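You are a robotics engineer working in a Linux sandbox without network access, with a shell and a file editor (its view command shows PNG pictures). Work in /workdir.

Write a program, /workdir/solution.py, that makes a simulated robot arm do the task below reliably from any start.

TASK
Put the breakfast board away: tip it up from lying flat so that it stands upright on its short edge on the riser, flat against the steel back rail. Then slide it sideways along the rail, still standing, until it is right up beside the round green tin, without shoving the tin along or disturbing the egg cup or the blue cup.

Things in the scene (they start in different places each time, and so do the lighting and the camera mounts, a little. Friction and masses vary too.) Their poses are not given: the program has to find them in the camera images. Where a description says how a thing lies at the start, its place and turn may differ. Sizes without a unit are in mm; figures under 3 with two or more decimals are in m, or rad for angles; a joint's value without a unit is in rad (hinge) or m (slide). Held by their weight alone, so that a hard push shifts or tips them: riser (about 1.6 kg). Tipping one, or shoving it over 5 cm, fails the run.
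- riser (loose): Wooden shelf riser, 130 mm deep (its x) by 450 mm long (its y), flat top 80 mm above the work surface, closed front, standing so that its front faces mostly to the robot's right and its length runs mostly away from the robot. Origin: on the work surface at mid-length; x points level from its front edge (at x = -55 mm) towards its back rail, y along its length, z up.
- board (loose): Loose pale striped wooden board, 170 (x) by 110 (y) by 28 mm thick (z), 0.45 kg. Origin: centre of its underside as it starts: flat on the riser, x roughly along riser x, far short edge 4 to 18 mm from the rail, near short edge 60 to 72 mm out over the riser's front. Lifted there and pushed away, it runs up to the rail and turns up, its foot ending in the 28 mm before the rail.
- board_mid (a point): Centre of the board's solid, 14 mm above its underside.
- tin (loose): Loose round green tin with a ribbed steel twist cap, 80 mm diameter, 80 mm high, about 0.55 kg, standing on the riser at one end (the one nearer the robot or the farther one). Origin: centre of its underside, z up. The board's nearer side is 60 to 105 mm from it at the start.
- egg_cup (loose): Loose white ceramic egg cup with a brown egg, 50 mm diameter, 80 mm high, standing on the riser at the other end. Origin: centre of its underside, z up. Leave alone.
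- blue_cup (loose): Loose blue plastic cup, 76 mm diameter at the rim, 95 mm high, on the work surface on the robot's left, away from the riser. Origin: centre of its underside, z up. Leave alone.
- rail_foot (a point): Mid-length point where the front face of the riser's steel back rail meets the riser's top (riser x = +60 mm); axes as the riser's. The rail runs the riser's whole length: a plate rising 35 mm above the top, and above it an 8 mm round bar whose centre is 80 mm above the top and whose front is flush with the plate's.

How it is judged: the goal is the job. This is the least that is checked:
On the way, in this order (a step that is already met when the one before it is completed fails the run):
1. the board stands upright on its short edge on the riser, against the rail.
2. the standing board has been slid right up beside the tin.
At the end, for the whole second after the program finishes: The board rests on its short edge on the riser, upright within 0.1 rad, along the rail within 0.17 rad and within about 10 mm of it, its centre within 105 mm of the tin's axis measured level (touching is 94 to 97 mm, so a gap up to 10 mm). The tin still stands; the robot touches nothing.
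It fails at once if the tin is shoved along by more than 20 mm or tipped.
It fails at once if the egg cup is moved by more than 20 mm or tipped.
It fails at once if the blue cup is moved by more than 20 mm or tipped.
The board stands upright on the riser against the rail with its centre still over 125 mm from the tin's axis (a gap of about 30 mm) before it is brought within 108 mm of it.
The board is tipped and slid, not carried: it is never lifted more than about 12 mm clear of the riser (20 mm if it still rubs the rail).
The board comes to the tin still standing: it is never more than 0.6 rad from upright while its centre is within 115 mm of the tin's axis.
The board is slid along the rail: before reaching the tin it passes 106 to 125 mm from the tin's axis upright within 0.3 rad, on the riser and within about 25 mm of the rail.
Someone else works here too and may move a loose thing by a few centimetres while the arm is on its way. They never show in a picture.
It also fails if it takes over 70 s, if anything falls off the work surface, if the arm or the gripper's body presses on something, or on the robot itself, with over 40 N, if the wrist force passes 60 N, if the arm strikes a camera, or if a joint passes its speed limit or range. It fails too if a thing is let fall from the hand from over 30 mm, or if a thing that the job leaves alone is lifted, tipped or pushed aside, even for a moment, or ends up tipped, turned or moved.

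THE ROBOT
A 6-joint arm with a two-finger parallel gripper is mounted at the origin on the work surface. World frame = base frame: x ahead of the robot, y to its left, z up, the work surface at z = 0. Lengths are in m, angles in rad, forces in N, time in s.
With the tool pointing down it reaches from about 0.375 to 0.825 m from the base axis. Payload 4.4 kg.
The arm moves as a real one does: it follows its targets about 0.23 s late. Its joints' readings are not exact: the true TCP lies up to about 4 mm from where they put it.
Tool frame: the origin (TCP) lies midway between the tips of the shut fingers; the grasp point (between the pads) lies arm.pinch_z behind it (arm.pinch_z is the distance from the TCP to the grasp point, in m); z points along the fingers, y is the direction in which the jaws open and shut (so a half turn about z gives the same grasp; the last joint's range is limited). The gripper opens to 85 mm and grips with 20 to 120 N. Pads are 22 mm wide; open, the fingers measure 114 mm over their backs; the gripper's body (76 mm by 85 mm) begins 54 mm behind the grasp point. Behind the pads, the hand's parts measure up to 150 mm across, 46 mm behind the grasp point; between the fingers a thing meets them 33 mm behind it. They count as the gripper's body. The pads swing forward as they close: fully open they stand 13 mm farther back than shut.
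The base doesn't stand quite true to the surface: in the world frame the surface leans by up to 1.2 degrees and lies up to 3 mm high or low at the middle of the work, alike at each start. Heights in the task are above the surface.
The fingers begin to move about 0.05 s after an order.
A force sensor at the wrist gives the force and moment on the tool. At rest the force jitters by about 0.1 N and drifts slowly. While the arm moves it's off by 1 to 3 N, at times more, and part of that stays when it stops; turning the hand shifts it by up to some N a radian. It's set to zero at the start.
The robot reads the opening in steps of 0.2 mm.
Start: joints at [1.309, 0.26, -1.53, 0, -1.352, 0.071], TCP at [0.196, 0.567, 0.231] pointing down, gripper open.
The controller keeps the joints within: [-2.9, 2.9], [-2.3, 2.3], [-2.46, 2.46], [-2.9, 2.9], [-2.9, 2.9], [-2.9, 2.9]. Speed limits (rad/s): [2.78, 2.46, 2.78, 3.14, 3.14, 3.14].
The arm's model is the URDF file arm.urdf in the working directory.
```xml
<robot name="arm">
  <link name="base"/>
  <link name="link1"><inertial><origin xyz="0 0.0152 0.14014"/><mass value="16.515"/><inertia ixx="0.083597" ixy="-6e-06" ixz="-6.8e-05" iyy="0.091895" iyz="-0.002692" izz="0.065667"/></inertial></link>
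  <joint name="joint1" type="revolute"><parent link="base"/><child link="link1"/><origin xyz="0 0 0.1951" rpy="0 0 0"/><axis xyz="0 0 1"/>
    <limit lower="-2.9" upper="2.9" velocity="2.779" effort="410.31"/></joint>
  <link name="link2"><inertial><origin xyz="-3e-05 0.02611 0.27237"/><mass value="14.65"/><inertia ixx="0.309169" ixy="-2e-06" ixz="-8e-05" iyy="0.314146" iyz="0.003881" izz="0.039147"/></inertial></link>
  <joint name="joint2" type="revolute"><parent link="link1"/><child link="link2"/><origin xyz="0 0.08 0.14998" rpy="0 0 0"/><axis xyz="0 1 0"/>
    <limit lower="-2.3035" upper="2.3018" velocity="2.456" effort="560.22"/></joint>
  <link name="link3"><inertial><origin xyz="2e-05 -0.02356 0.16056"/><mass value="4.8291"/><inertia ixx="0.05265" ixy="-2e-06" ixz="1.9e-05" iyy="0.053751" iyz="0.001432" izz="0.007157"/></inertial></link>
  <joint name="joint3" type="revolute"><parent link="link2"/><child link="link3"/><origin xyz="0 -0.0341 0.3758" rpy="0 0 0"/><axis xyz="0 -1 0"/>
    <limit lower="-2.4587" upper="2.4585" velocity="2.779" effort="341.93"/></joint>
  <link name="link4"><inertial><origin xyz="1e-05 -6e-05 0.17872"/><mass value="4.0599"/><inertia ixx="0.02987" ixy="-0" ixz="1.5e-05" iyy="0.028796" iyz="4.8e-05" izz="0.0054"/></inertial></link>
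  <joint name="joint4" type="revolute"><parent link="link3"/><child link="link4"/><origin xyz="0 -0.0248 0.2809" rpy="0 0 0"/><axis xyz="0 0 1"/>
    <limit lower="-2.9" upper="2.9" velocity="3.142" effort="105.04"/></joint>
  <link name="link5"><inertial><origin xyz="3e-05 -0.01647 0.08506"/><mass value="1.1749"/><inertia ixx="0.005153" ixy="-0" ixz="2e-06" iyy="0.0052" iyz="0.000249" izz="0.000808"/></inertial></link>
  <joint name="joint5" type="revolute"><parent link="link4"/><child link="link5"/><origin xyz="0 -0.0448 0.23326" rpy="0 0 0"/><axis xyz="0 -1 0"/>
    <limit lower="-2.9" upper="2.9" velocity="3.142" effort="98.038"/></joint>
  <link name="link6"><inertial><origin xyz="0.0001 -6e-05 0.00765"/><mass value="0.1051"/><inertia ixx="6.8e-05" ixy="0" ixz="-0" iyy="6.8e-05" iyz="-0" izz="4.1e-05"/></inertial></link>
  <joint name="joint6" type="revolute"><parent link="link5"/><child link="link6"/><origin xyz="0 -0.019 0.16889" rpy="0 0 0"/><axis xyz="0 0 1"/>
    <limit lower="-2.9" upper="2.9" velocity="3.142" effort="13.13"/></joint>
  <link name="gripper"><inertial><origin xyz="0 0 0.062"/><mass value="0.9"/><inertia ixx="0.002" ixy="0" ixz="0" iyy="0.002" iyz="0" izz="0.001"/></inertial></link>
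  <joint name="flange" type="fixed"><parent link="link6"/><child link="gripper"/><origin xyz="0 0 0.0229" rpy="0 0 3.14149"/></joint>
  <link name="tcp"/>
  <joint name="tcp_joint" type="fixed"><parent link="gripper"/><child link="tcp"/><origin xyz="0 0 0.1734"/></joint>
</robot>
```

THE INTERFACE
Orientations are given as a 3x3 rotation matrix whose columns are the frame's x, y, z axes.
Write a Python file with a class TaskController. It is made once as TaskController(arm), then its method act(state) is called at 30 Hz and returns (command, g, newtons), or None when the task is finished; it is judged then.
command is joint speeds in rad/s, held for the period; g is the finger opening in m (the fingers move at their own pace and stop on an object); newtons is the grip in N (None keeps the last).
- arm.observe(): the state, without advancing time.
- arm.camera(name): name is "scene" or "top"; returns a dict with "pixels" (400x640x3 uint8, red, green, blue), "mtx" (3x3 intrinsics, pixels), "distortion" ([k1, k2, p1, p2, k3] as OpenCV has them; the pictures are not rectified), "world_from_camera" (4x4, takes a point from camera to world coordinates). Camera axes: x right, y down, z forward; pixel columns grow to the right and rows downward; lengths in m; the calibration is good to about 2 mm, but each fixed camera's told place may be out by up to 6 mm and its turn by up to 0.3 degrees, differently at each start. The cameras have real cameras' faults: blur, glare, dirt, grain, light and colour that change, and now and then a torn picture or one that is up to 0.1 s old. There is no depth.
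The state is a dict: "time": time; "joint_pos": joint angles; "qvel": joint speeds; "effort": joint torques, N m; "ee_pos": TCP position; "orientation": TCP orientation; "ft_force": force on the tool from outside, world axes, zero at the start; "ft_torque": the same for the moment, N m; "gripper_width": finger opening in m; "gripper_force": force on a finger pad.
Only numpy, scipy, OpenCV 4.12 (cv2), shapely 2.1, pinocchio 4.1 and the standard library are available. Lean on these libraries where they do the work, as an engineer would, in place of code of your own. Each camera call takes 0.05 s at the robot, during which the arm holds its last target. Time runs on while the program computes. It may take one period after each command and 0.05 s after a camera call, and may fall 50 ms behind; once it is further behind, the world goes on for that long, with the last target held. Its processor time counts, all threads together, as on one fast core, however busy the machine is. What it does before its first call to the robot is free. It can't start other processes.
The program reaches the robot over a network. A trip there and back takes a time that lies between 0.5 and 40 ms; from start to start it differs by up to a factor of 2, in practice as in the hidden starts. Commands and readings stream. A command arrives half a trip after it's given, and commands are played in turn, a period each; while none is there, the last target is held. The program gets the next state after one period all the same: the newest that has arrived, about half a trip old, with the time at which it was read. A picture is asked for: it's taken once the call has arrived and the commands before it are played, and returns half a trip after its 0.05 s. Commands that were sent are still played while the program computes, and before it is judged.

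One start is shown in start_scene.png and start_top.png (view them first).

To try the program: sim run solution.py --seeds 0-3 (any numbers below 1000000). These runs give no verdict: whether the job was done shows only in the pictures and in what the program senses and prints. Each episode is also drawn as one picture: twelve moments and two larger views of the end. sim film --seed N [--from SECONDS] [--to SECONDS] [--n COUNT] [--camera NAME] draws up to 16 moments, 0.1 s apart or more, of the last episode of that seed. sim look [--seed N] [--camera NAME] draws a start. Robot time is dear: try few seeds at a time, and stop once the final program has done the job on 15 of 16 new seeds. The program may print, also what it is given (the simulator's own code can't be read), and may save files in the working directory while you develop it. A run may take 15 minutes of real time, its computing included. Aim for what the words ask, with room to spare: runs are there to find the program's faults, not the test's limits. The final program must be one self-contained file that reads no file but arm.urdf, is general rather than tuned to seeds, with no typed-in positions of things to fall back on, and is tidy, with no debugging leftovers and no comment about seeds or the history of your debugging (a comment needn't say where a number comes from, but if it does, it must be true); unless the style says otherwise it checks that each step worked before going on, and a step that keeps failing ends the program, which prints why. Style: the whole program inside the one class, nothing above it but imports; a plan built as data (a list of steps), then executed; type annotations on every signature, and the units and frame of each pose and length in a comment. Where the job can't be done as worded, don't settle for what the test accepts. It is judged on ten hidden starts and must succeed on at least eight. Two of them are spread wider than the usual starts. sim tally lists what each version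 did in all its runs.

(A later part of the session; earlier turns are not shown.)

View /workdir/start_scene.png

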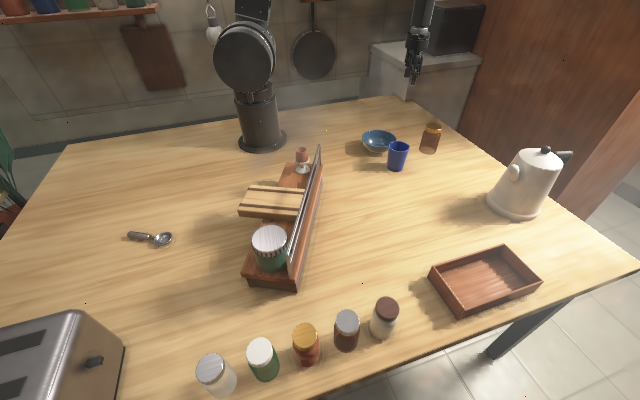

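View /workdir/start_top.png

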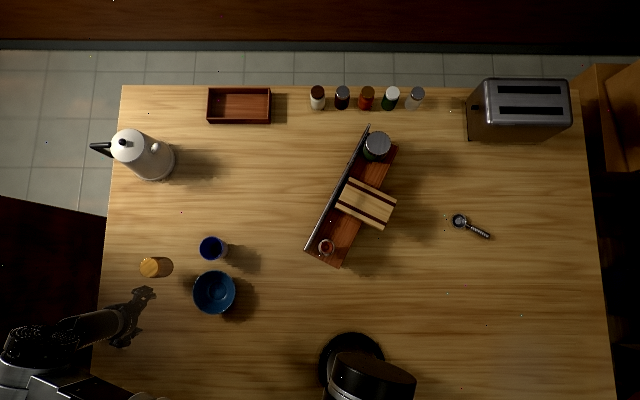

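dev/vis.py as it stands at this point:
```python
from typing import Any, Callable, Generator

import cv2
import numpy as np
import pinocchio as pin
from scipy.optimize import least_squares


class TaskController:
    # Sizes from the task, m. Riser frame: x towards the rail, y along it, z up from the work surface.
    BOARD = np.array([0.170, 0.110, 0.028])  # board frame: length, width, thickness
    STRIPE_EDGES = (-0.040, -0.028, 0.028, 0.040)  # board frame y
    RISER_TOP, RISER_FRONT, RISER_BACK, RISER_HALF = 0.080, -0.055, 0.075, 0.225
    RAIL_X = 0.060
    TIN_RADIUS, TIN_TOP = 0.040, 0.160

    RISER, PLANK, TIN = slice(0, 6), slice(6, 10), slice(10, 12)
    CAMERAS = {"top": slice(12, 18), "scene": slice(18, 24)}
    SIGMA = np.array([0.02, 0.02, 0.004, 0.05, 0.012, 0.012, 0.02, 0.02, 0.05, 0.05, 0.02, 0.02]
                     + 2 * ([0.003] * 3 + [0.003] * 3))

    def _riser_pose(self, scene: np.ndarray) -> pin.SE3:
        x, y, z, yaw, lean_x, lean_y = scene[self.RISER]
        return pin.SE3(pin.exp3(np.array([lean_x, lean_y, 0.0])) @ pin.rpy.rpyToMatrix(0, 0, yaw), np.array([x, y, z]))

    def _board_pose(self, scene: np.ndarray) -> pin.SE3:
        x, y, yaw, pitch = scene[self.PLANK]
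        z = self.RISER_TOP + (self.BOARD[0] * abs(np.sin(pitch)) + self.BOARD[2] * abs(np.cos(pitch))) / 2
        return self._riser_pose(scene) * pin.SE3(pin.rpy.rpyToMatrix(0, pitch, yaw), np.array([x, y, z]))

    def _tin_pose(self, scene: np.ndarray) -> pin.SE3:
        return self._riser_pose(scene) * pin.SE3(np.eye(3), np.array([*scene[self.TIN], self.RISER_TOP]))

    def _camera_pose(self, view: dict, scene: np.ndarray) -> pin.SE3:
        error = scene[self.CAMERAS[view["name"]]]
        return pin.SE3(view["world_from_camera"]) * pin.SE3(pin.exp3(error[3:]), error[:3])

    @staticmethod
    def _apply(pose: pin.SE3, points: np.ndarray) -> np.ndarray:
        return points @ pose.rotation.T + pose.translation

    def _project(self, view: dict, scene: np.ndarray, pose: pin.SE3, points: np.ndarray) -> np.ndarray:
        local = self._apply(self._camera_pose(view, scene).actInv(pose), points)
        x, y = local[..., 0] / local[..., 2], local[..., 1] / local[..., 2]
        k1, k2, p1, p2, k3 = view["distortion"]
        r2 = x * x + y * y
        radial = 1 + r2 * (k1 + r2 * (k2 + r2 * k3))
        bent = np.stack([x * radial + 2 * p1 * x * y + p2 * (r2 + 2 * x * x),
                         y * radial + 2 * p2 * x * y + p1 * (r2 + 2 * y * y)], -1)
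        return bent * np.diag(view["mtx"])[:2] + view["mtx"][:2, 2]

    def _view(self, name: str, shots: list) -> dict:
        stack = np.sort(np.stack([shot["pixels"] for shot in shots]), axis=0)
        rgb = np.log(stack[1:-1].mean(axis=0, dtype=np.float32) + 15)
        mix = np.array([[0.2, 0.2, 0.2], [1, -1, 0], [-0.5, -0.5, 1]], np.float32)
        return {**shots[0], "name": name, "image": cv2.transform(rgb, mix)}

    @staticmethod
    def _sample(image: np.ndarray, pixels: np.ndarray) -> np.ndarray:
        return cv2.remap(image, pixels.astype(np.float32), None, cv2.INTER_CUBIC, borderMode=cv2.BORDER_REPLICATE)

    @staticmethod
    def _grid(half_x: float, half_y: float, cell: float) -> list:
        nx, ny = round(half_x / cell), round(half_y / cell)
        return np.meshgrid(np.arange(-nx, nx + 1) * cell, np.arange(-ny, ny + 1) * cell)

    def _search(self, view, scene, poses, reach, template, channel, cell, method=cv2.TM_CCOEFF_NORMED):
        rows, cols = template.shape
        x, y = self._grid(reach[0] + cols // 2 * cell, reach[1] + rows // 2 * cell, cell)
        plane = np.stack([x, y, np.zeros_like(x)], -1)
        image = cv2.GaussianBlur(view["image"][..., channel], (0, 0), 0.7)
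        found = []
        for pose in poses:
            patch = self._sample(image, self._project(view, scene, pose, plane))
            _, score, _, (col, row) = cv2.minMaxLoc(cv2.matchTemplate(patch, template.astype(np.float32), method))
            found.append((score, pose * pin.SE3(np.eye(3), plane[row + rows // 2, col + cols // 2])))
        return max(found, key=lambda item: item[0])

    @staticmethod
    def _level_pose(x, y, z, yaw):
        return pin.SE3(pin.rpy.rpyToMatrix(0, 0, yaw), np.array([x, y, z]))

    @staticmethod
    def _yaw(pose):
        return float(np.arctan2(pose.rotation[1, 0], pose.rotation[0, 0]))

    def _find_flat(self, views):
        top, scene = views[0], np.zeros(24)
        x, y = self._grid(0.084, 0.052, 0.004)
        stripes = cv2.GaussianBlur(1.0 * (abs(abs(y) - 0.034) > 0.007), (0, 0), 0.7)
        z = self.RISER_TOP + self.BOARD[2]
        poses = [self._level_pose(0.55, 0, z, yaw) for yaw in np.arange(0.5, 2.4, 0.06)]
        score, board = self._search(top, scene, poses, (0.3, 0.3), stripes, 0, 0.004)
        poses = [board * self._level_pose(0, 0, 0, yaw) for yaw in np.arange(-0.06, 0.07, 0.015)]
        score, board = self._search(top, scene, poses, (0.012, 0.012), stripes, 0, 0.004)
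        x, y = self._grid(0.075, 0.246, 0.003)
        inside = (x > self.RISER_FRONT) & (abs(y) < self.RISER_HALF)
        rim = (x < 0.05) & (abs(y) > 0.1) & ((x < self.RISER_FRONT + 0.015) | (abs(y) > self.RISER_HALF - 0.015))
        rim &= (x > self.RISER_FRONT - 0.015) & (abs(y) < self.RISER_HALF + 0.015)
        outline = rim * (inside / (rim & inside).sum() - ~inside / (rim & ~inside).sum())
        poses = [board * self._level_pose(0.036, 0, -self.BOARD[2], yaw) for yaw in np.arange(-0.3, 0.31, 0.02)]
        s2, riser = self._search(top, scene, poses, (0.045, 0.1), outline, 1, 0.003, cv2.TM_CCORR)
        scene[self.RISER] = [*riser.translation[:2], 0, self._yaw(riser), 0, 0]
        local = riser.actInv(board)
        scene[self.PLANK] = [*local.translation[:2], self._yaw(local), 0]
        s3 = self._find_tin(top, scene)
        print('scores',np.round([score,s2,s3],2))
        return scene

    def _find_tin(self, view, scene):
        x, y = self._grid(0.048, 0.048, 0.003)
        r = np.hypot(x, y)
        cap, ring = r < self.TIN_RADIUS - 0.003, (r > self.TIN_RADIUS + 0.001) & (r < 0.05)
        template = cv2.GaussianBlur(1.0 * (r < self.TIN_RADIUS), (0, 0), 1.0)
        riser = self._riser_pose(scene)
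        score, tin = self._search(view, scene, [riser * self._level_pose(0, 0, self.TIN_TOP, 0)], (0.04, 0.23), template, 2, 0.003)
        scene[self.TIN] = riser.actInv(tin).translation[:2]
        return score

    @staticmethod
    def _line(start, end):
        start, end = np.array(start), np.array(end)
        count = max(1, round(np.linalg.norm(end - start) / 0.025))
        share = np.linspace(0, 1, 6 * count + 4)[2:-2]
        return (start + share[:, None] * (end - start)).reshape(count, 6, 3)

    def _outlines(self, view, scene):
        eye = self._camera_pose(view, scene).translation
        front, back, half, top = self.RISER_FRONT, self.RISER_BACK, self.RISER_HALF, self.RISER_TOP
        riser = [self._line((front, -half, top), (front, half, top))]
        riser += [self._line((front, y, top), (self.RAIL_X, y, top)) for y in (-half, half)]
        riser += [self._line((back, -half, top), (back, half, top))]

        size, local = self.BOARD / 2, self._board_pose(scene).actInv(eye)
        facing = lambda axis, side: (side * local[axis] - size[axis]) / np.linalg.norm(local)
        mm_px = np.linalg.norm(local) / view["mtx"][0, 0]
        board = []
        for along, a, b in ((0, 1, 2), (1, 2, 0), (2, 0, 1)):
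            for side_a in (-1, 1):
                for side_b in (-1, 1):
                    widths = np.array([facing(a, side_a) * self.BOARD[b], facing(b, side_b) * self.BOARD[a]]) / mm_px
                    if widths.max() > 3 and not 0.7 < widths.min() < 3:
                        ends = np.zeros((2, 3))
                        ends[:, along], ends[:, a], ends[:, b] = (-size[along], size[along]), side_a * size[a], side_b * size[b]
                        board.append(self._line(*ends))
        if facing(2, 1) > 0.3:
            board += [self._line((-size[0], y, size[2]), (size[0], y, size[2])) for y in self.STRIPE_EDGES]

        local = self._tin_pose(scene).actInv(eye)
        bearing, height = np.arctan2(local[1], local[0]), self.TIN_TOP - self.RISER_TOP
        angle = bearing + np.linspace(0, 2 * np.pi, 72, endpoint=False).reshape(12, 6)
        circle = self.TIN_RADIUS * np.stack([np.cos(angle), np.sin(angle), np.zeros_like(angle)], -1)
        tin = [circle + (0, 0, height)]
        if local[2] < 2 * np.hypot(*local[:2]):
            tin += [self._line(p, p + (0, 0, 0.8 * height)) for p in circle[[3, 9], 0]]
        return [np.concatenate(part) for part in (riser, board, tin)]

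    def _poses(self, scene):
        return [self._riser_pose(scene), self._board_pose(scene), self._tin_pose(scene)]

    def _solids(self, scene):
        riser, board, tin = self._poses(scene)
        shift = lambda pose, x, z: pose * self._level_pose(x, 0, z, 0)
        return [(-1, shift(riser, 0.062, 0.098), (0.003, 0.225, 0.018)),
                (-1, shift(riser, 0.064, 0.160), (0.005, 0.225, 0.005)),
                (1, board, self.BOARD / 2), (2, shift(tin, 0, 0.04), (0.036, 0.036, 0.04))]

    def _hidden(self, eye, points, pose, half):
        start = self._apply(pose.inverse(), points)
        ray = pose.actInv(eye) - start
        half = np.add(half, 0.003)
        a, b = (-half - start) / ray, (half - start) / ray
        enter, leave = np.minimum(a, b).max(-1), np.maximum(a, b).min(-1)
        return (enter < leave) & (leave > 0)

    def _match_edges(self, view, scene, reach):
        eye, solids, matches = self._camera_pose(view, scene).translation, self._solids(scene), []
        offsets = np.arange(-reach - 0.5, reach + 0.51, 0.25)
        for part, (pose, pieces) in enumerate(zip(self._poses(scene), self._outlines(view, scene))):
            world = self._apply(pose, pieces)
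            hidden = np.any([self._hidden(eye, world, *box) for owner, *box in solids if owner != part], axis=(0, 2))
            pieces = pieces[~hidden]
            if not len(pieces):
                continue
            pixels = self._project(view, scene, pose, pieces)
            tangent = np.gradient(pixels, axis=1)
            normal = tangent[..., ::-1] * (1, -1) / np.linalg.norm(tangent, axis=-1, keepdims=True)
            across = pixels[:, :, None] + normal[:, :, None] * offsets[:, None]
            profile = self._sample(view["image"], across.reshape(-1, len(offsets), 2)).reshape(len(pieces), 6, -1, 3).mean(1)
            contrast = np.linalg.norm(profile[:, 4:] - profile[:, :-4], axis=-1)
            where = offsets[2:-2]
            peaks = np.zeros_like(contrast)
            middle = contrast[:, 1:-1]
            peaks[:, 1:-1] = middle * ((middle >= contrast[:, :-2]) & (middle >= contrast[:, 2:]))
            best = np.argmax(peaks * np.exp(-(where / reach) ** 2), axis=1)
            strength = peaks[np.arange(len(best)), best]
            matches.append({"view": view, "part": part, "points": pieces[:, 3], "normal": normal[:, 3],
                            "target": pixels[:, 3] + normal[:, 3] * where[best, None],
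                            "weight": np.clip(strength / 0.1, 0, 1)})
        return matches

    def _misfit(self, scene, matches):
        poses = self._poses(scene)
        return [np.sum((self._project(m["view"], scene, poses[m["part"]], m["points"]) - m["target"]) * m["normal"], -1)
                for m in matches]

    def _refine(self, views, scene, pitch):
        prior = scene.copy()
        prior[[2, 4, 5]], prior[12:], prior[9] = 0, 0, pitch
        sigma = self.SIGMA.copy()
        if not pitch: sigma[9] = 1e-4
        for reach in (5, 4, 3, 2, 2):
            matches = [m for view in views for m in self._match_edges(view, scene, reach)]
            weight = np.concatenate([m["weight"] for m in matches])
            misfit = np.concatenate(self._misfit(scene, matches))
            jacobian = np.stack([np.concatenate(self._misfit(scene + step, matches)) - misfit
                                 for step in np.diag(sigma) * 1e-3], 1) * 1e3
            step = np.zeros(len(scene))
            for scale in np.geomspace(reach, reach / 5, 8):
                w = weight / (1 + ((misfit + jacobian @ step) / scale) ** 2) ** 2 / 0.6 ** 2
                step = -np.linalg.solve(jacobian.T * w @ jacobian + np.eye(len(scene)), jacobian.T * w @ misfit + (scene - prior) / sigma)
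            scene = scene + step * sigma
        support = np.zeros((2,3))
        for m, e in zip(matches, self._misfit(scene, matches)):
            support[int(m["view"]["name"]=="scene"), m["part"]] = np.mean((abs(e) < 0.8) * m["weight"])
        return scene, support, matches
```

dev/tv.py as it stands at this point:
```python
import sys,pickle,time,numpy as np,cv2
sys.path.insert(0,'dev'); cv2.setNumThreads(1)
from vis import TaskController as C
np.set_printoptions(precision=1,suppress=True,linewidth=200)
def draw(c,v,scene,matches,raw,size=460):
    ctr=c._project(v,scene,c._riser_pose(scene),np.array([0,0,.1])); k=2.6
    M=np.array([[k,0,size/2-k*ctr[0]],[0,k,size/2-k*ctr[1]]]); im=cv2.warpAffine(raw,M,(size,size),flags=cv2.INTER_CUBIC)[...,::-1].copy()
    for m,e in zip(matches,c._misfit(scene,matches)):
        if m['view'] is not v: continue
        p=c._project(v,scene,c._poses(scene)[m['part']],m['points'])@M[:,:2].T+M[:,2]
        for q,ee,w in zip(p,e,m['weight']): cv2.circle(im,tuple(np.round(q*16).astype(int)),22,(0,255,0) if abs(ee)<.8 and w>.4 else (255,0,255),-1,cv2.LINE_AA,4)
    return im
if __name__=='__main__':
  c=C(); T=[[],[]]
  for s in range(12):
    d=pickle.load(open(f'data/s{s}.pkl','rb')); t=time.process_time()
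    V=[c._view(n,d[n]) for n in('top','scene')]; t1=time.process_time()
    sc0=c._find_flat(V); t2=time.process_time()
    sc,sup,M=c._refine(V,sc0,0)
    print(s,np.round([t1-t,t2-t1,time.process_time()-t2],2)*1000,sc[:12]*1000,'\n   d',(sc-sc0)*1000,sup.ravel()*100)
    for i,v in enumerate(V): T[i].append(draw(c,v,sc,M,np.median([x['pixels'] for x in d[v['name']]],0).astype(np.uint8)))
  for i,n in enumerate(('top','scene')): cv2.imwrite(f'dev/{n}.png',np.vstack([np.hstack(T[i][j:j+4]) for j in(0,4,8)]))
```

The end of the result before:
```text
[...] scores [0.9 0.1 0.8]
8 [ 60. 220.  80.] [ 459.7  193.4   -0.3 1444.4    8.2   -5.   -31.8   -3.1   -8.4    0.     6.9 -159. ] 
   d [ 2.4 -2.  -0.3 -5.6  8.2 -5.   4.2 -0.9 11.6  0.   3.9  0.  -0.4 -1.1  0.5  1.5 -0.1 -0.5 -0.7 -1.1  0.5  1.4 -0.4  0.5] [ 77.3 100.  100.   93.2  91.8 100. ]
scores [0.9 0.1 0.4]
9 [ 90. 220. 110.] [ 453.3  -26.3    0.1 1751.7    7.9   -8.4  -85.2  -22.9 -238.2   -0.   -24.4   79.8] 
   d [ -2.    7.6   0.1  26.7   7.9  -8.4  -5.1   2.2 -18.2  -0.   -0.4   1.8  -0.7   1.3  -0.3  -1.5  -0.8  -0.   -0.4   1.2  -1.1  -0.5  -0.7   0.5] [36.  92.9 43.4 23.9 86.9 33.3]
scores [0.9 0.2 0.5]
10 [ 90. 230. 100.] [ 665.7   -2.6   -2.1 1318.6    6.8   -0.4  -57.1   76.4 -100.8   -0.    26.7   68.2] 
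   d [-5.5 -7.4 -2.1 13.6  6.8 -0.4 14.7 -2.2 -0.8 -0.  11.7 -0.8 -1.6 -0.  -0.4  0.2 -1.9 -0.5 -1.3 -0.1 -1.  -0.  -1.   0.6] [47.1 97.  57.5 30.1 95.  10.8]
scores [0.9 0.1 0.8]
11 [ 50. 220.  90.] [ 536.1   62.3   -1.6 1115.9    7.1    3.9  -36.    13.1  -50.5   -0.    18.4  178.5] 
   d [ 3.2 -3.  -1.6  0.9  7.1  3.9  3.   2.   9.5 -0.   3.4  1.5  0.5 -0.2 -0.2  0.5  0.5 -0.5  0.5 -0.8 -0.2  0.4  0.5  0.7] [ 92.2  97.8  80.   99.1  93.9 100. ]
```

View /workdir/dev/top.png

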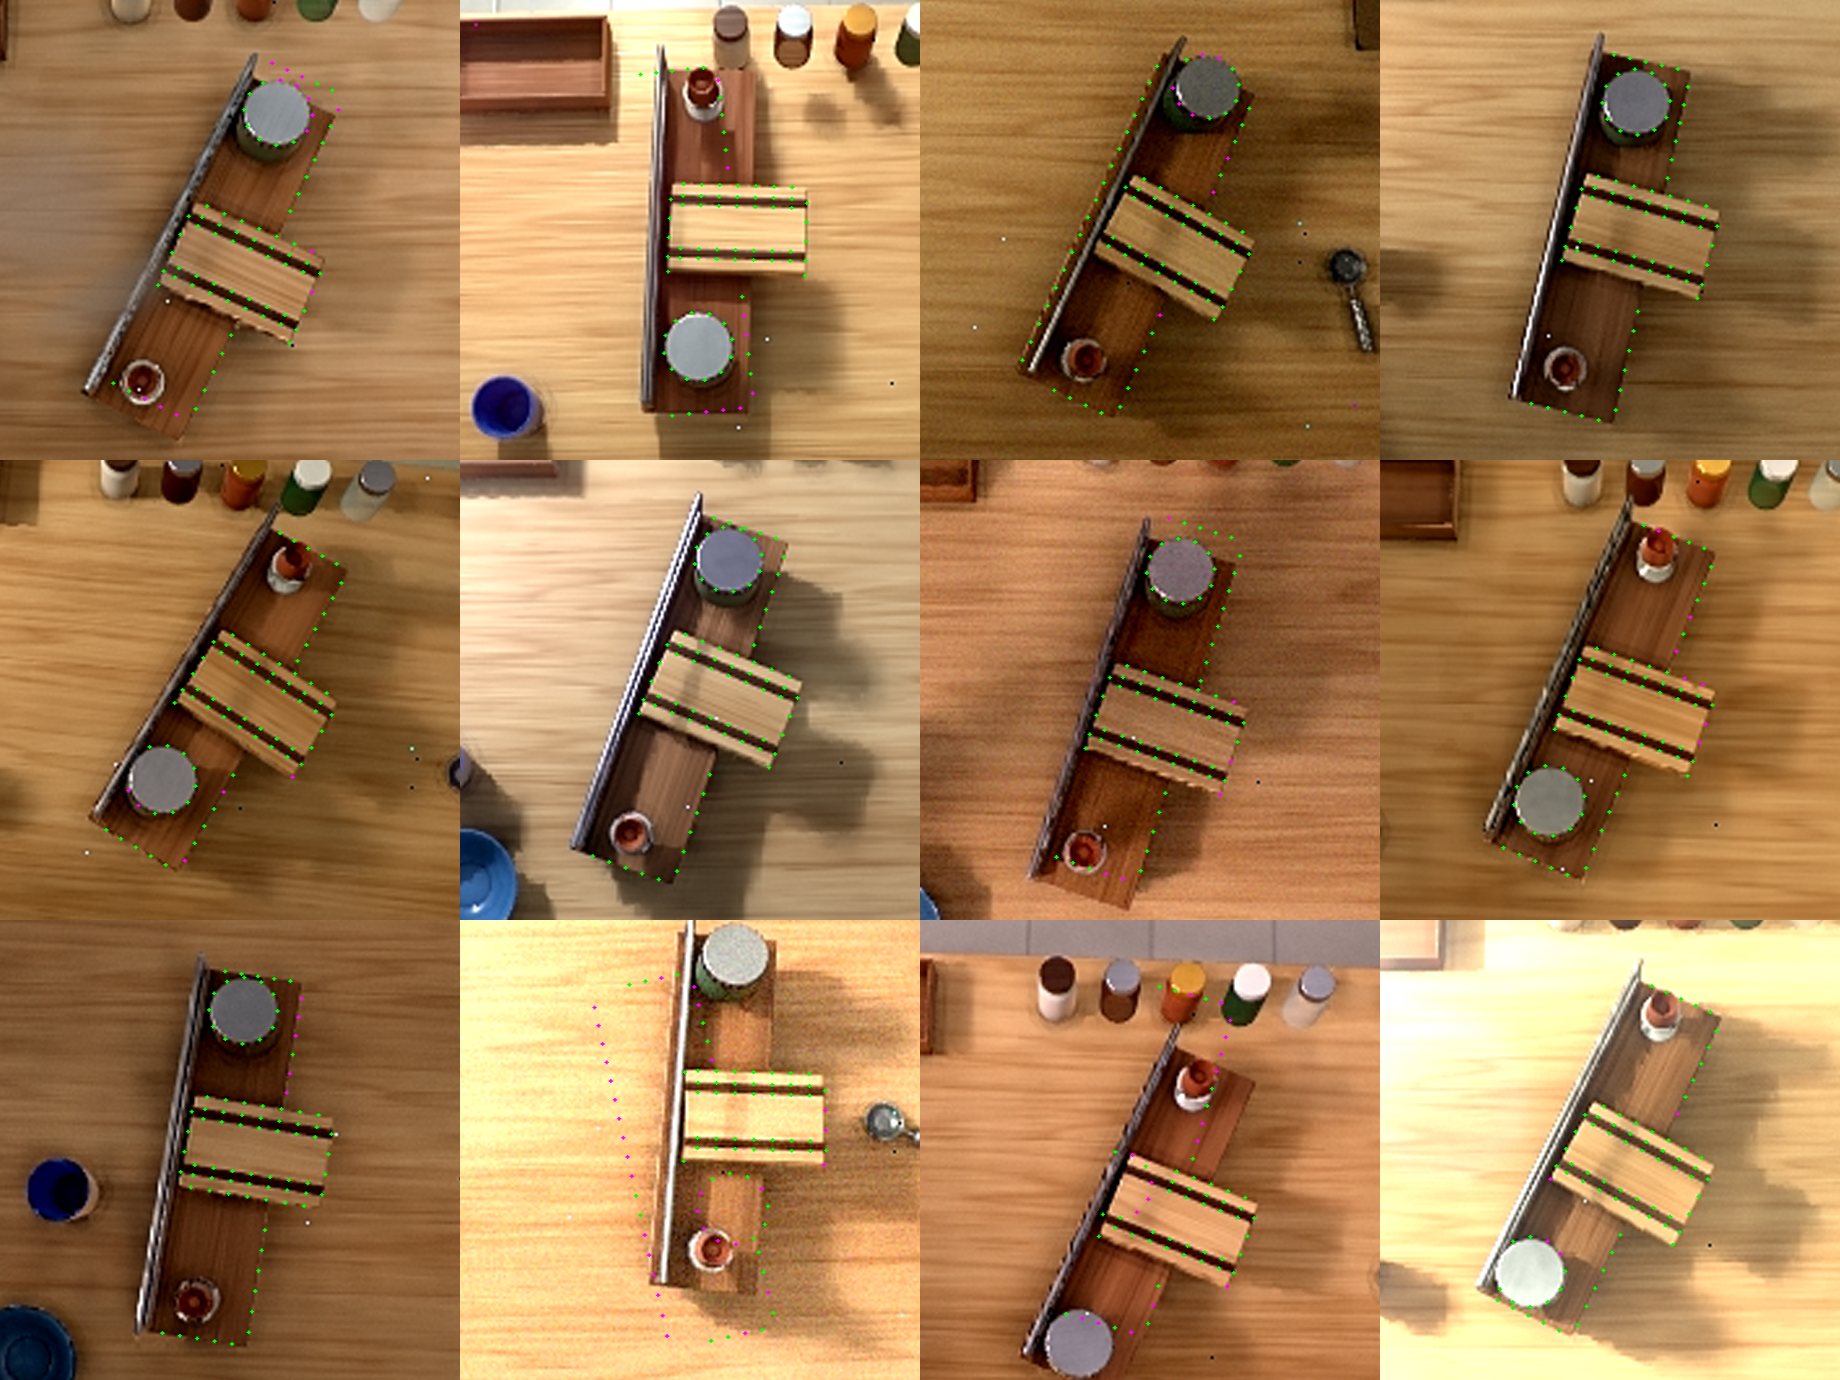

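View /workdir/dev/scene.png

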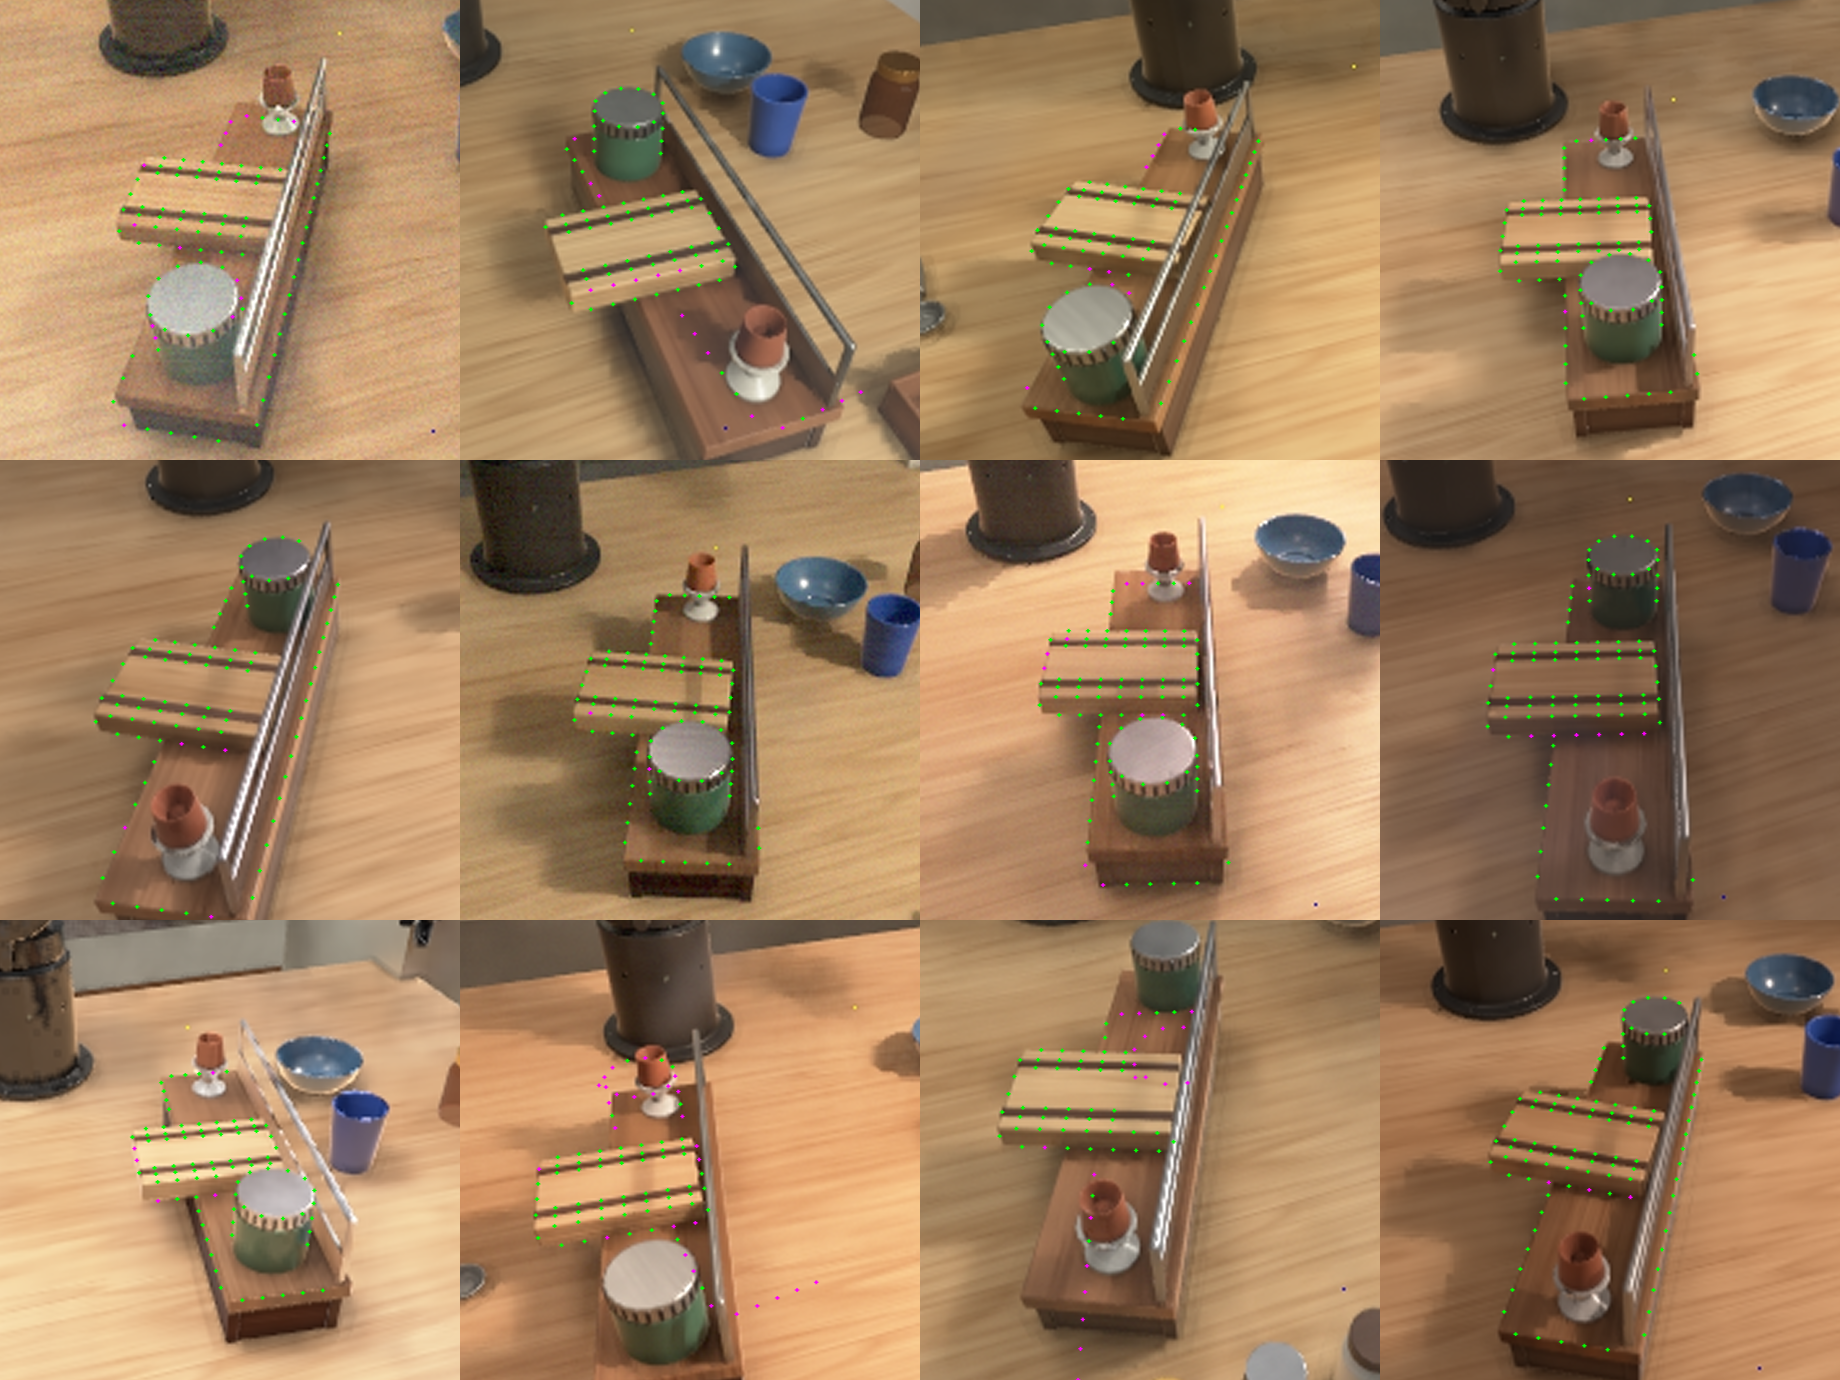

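```bash
cd /workdir; python3 - <<'E'
s=open('dev/vis.py').read()
a=s.index("    def _search("); b=s.index("    @staticmethod\n    def _level_pose")
s=s[:a]+'''    def _search(self, views, scene, poses, reach, cell, template, score):
        rows, cols = template.shape[:2]
        x, y = self._grid(reach[0] + cols // 2 * cell, reach[1] + rows // 2 * cell, cell)
        plane = np.stack([x, y, np.zeros_like(x)], -1)
        found = []
        for pose in poses:
            patches = [self._sample(view["smooth"], self._project(view, scene, pose, plane)) for view in views]
            total = np.mean([score(patch, template.astype(np.float32)) for patch in patches], axis=0)
            _, best, _, (col, row) = cv2.minMaxLoc(total)
            found.append((best, pose * pin.SE3(np.eye(3), plane[row + rows // 2, col + cols // 2])))
        return max(found, key=lambda item: item[0])

    @staticmethod
    def _bright_score(patch, template):
        return cv2.matchTemplate(patch[..., 0], template, cv2.TM_CCOEFF_NORMED)

    @staticmethod
    def _grey_score(patch, template):
        return cv2.matchTemplate(patch[..., 2] - patch[..., 1], template, cv2.TM_CCOEFF_NORMED)

    @staticmethod
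    def _rim_score(patch, template):
        slope = np.dstack(np.gradient(patch[..., 1] - 0.5 * patch[..., 0])[::-1])
        slope /= np.linalg.norm(slope, axis=-1, keepdims=True) + 0.02
        return cv2.matchTemplate(slope, template, cv2.TM_CCORR) / np.abs(template).sum()

'''+s[b:]
a=s.index("    def _find_flat("); b=s.index("    @staticmethod\n    def _line")
s=s[:a]+'''    def _find_flat(self, views):
        top, scene = views[:1], np.zeros(24)
        x, y = self._grid(0.084, 0.052, 0.004)
        stripes = cv2.GaussianBlur(1.0 * (abs(abs(y) - 0.034) > 0.007), (0, 0), 0.7)
        z = self.RISER_TOP + self.BOARD[2]
        poses = [self._level_pose(0.55, 0, z, yaw) for yaw in np.arange(0.5, 2.4, 0.06)]
        score, board = self._search(top, scene, poses, (0.3, 0.3), 0.004, stripes, self._bright_score)
        poses = [board * self._level_pose(0, 0, 0, yaw) for yaw in np.arange(-0.06, 0.07, 0.015)]
        score, board = self._search(top, scene, poses, (0.012, 0.012), 0.004, stripes, self._bright_score)
        s2, riser = self._find_riser(views, scene, board * self._level_pose(0.036, 0, -self.BOARD[2], 0))
        local = riser.actInv(board)
        scene[self.PLANK] = [*local.translation[:2], self._yaw(local), 0]
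        s3 = self._find_tin(views, scene)
        print('scores',np.round([score,s2,s3],2))
        return scene

    def _find_riser(self, views, scene, near):
        x, y = self._grid(0.055, 0.225, 0.005)
        inwards = np.zeros((*x.shape, 2))
        inwards[:, 0, 0], inwards[0, :, 1], inwards[-1, :, 1] = abs(y[:, 0]) > 0.06, 1, -1
        poses = [near * self._level_pose(0, 0, 0, yaw) for yaw in np.arange(-0.3, 0.31, 0.02)]
        score, riser = self._search(views, scene, poses, (0.045, 0.08), 0.005, inwards, self._rim_score)
        scene[self.RISER] = [*riser.translation[:2], 0, self._yaw(riser), 0, 0]
        return score, riser

    def _find_tin(self, views, scene):
        x, y = self._grid(0.048, 0.048, 0.003)
        cap = cv2.GaussianBlur(1.0 * (np.hypot(x, y) < self.TIN_RADIUS), (0, 0), 1.0)
        riser = self._riser_pose(scene)
        score, tin = self._search(views[:1], scene, [riser * self._level_pose(0, 0, self.TIN_TOP, 0)], (0.04, 0.23), 0.003, cap, self._grey_score)
        scene[self.TIN] = riser.actInv(tin).translation[:2]
        return score

'''+s[b:]
s=s.replace('''        return {**shots[0], "name": name, "image": cv2.transform(rgb, mix)}''','''        image = cv2.transform(rgb, mix)
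        return {**shots[0], "name": name, "image": image, "smooth": cv2.GaussianBlur(image, (0, 0), 0.8)}''')
s=s.replace('''        tin = [circle + (0, 0, height)]
        if local[2] < 2 * np.hypot(*local[:2]):
            tin += [self._line(p, p + (0, 0, 0.8 * height)) for p in circle[[3, 9], 0]]
''','''        tin = [circle + (0, 0, height)]
        if local[2] < 2 * np.hypot(*local[:2]):
            tin = [tin[0][3:9], circle[[10, 11, 0, 1]]] + [self._line(p, p + (0, 0, 0.8 * height)) for p in circle[[3, 9], 0]]
''')
open('dev/vis.py','w').write(s)
E
OMP_NUM_THREADS=1 OPENBLAS_NUM_THREADS=1 python3 dev/tv.py
cat > dev/tin.py <<'E'
import sys; sys.path.insert(0,'dev')
from tv import *
c=C();T=[]
for s in range(12):
    d=pickle.load(open(f'data/s{s}.pkl','rb'));V=[c._view(n,d[n]) for n in('top','scene')]
    sc,sup,M=c._refine(V,c._find_flat(V),0)
    for v in V:
        raw=np.mean([x['pixels'] for x in d[v['name']]],0).astype(np.uint8)
        ctr=c._project(v,sc,c._tin_pose(sc),np.array([0,0,.05]));k=5;size=300
        A=np.array([[k,0,size/2-k*ctr[0]],[0,k,size/2-k*ctr[1]]]); im=cv2.warpAffine(raw,A,(size,size),flags=cv2.INTER_CUBIC)[...,::-1].copy()
        for q in c._project(v,sc,c._tin_pose(sc),c._outlines(v,sc)[2][:,::2].reshape(-1,3))@A[:,:2].T+A[:,2]: cv2.circle(im,tuple(np.round(q*16).astype(int)),16,(0,255,255),-1,cv2.LINE_AA,4)
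        T.append(im)
cv2.imwrite('dev/r.png',np.vstack([np.hstack(T[i:i+6]) for i in range(0,24,6)]))
E
python3 dev/tin.py >/dev/null
```

View /workdir/dev/r.png

```text
scores [0.9 0.4 0.8]
0 [ 90. 310. 100.] [ 545.7    6.8    4.4 1105.4    6.1    7.   -34.2   19.5   37.    -0.     8.5 -158.1] 
   d [ 5.   3.   4.4 -4.6  6.1  7.  -3.2  5.3 17.  -0.  -3.5  3.9  0.2  0.1 -0.6  0.1  0.2 -0.2  0.1  2.2  2.  -2.   0.2  0.1] [71.7 93.3 83.3 87.4 94.5 61. ]
scores [0.9 0.5 1. ]
1 [ 70. 270.  80.] [ 613.3  156.    -3.5 1528.     8.1   -5.2  -37.7   -2.4   -9.1   -0.     3.4  154. ] 
   d [ -0.6  13.   -3.5   3.    8.1  -5.2 -11.7  -3.1  10.9  -0.  -14.6  -2.    2.    0.1  -0.5  -0.1   2.5   0.6   1.7  -1.3  -0.8   1.1   0.6  -0.1] [ 95.5 100.  100.   86.6  91.4 100. ]
scores [0.9 0.4 0.8]
2 [ 80. 340. 100.] [ 501.2 -107.7   -2.4 1141.8   11.9   -3.5  -32.7   15.1  -61.6   -0.    16.1 -167.3] 
   d [ 0.4  1.6 -2.4 11.8 11.9 -3.5  3.2  3.  -1.6 -0.  -4.9  0.7 -0.6  1.4 -0.4 -1.7 -0.3 -0.  -0.2  0.2 -2.  -0.2 -0.6  0.4] [ 97.1 100.   72.7  68.6  95.3  72.6]
scores [0.9 0.5 0.9]
3 [ 70. 320. 110.] [ 482.3   59.9   -1.6 1361.1    5.7   -3.3  -37.8   -2.3  -41.7   -0.     4.7 -148.9] 
   d [-4.   2.8 -1.6 -8.9  5.7 -3.3  3.2 -4.5 18.3 -0.   1.7 -4.9 -1.1  0.3 -0.2 -0.3 -1.2 -0.4 -0.9  0.  -1.1  0.2 -0.8  0.5] [100.  100.  100.   92.7  99.2  75. ]
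scores [0.9 0.5 0.8]
4 [ 60. 230.  90.] [ 584.   -47.2   -2.1 1132.8   14.9    5.2  -35.3   -3.4  -45.8   -0.    18.4  149.2] 
   d [  5.4  -0.8  -2.1 -12.2  14.9   5.2   0.6   4.5  14.2  -0.   -2.6   8.2  -0.1   0.6  -0.8  -0.4   0.3  -0.2   0.2   0.   -0.8  -0.3  -0.2   0.6] [100.   97.8  80.   91.2  92.4 100. ]
scores [0.9 0.4 0.9]
5 [ 90. 280.  80.] [ 502.7  110.5   -2.6 1225.4    8.3    3.6  -38.1   -3.   -61.6   -0.     5.6 -152.9] 
   d [ 0.4  7.2 -2.6  5.4  8.3  3.6 -2.1 -0.1 -1.6 -0.  -3.4 -2.9 -0.2  0.7 -1.4 -0.6 -0.3 -1.7 -0.1  0.6 -0.9 -0.5  1.   1.3] [100.  100.   83.3  97.9  96.7  93.8]
scores [0.9 0.4 0.8]
6 [100. 250.  80.] [ 510.3   63.2   -2.1 1270.     7.8    1.4  -32.6    4.4  -20.2   -0.     8.1 -171.1] 
   d [  2.9   0.3  -2.1 -20.    7.8   1.4   3.4   3.   19.8  -0.    5.1   2.9  -0.9   0.1  -0.6  -0.1  -0.9  -1.   -0.7  -0.1  -0.8   0.1  -0.2   0.8] [100.   97.8 100.   92.7  91.1 100. ]
scores [0.9 0.4 0.9]
7 [ 70. 340.  80.] [ 586.4   76.9    0.5 1200.8    5.5   -2.1  -37.5   10.6   53.3   -0.    10.3  159.4] 
   d [-1.5  6.1  0.5 10.8  5.5 -2.1 -1.6 -2.2 -6.7 -0.   1.3 -2.6 -1.   0.3 -0.3 -0.3 -0.8  0.7 -0.9  0.9 -0.2 -0.6 -1.3 -0.3] [86.4 97.8 91.7 71.7 86.5 74.9]
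scores [0.9 0.4 0.9]
8 [ 50. 240.  80.] [ 458.7  188.1   -0.4 1415.2    8.3   -3.8  -26.2   -4.    22.2   -0.    17.3 -158.8] 
   d [ 0.6  6.9 -0.4  5.2  8.3 -3.8 -0.2 -3.3  2.2 -0.  -3.7 -2.8 -0.4 -1.1  0.7  1.4 -0.3 -0.9 -0.9 -1.2  0.3  1.2 -0.2  0.8] [ 78.5 100.  100.   82.6  92.3  71.4]
scores [0.9 0.3 0.8]
9 [ 80. 290.  90.] [ 539.   -83.8   -0.6 1485.6    6.3   -0.4  -24.8   46.5   33.3   -0.     8.  -141.1] 
   d [-0.  -0.8 -0.6 20.6  6.3 -0.4  6.1  2.9 -6.7 -0.  -1.   2.9 -0.1  1.3 -1.1 -1.2  0.2  0.2  0.3  1.3 -0.8 -0.8 -0.1  0.1] [ 56.4 100.   75.   49.2  87.5  73.9]
scores [0.9 0.4 0.9]
10 [ 90. 320.  90.] [ 580.9   -1.5   -3.1 1164.1    9.4    0.1  -35.4  -10.8   55.7   -0.    12.2  185. ] 
   d [  2.8  -2.3  -3.1  39.1   9.4   0.1   5.5   7.1 -24.3  -0.   15.2   8.   -1.5   0.6  -0.7  -0.4  -1.5  -0.4  -1.1  -0.   -1.6   0.2  -0.9   0.7] [ 95.5  97.8 100.   93.4  95.9 100. ]
scores [0.9 0.5 0.8]
11 [ 60. 290.  90.] [ 536.    62.3   -1.9 1115.7    9.6    3.6  -36.2   13.2  -51.1   -0.    19.8  179.9] 
   d [ 8.  -2.1 -1.9  0.7  9.6  3.6 -0.3  6.   8.9 -0.   1.8  8.9  0.5 -0.2 -0.4  0.3  0.7 -0.2  0.5 -0.7 -0.1  0.3  0.2  0.5] [ 87.8 100.  100.   99.1  93.9  90. ]
```

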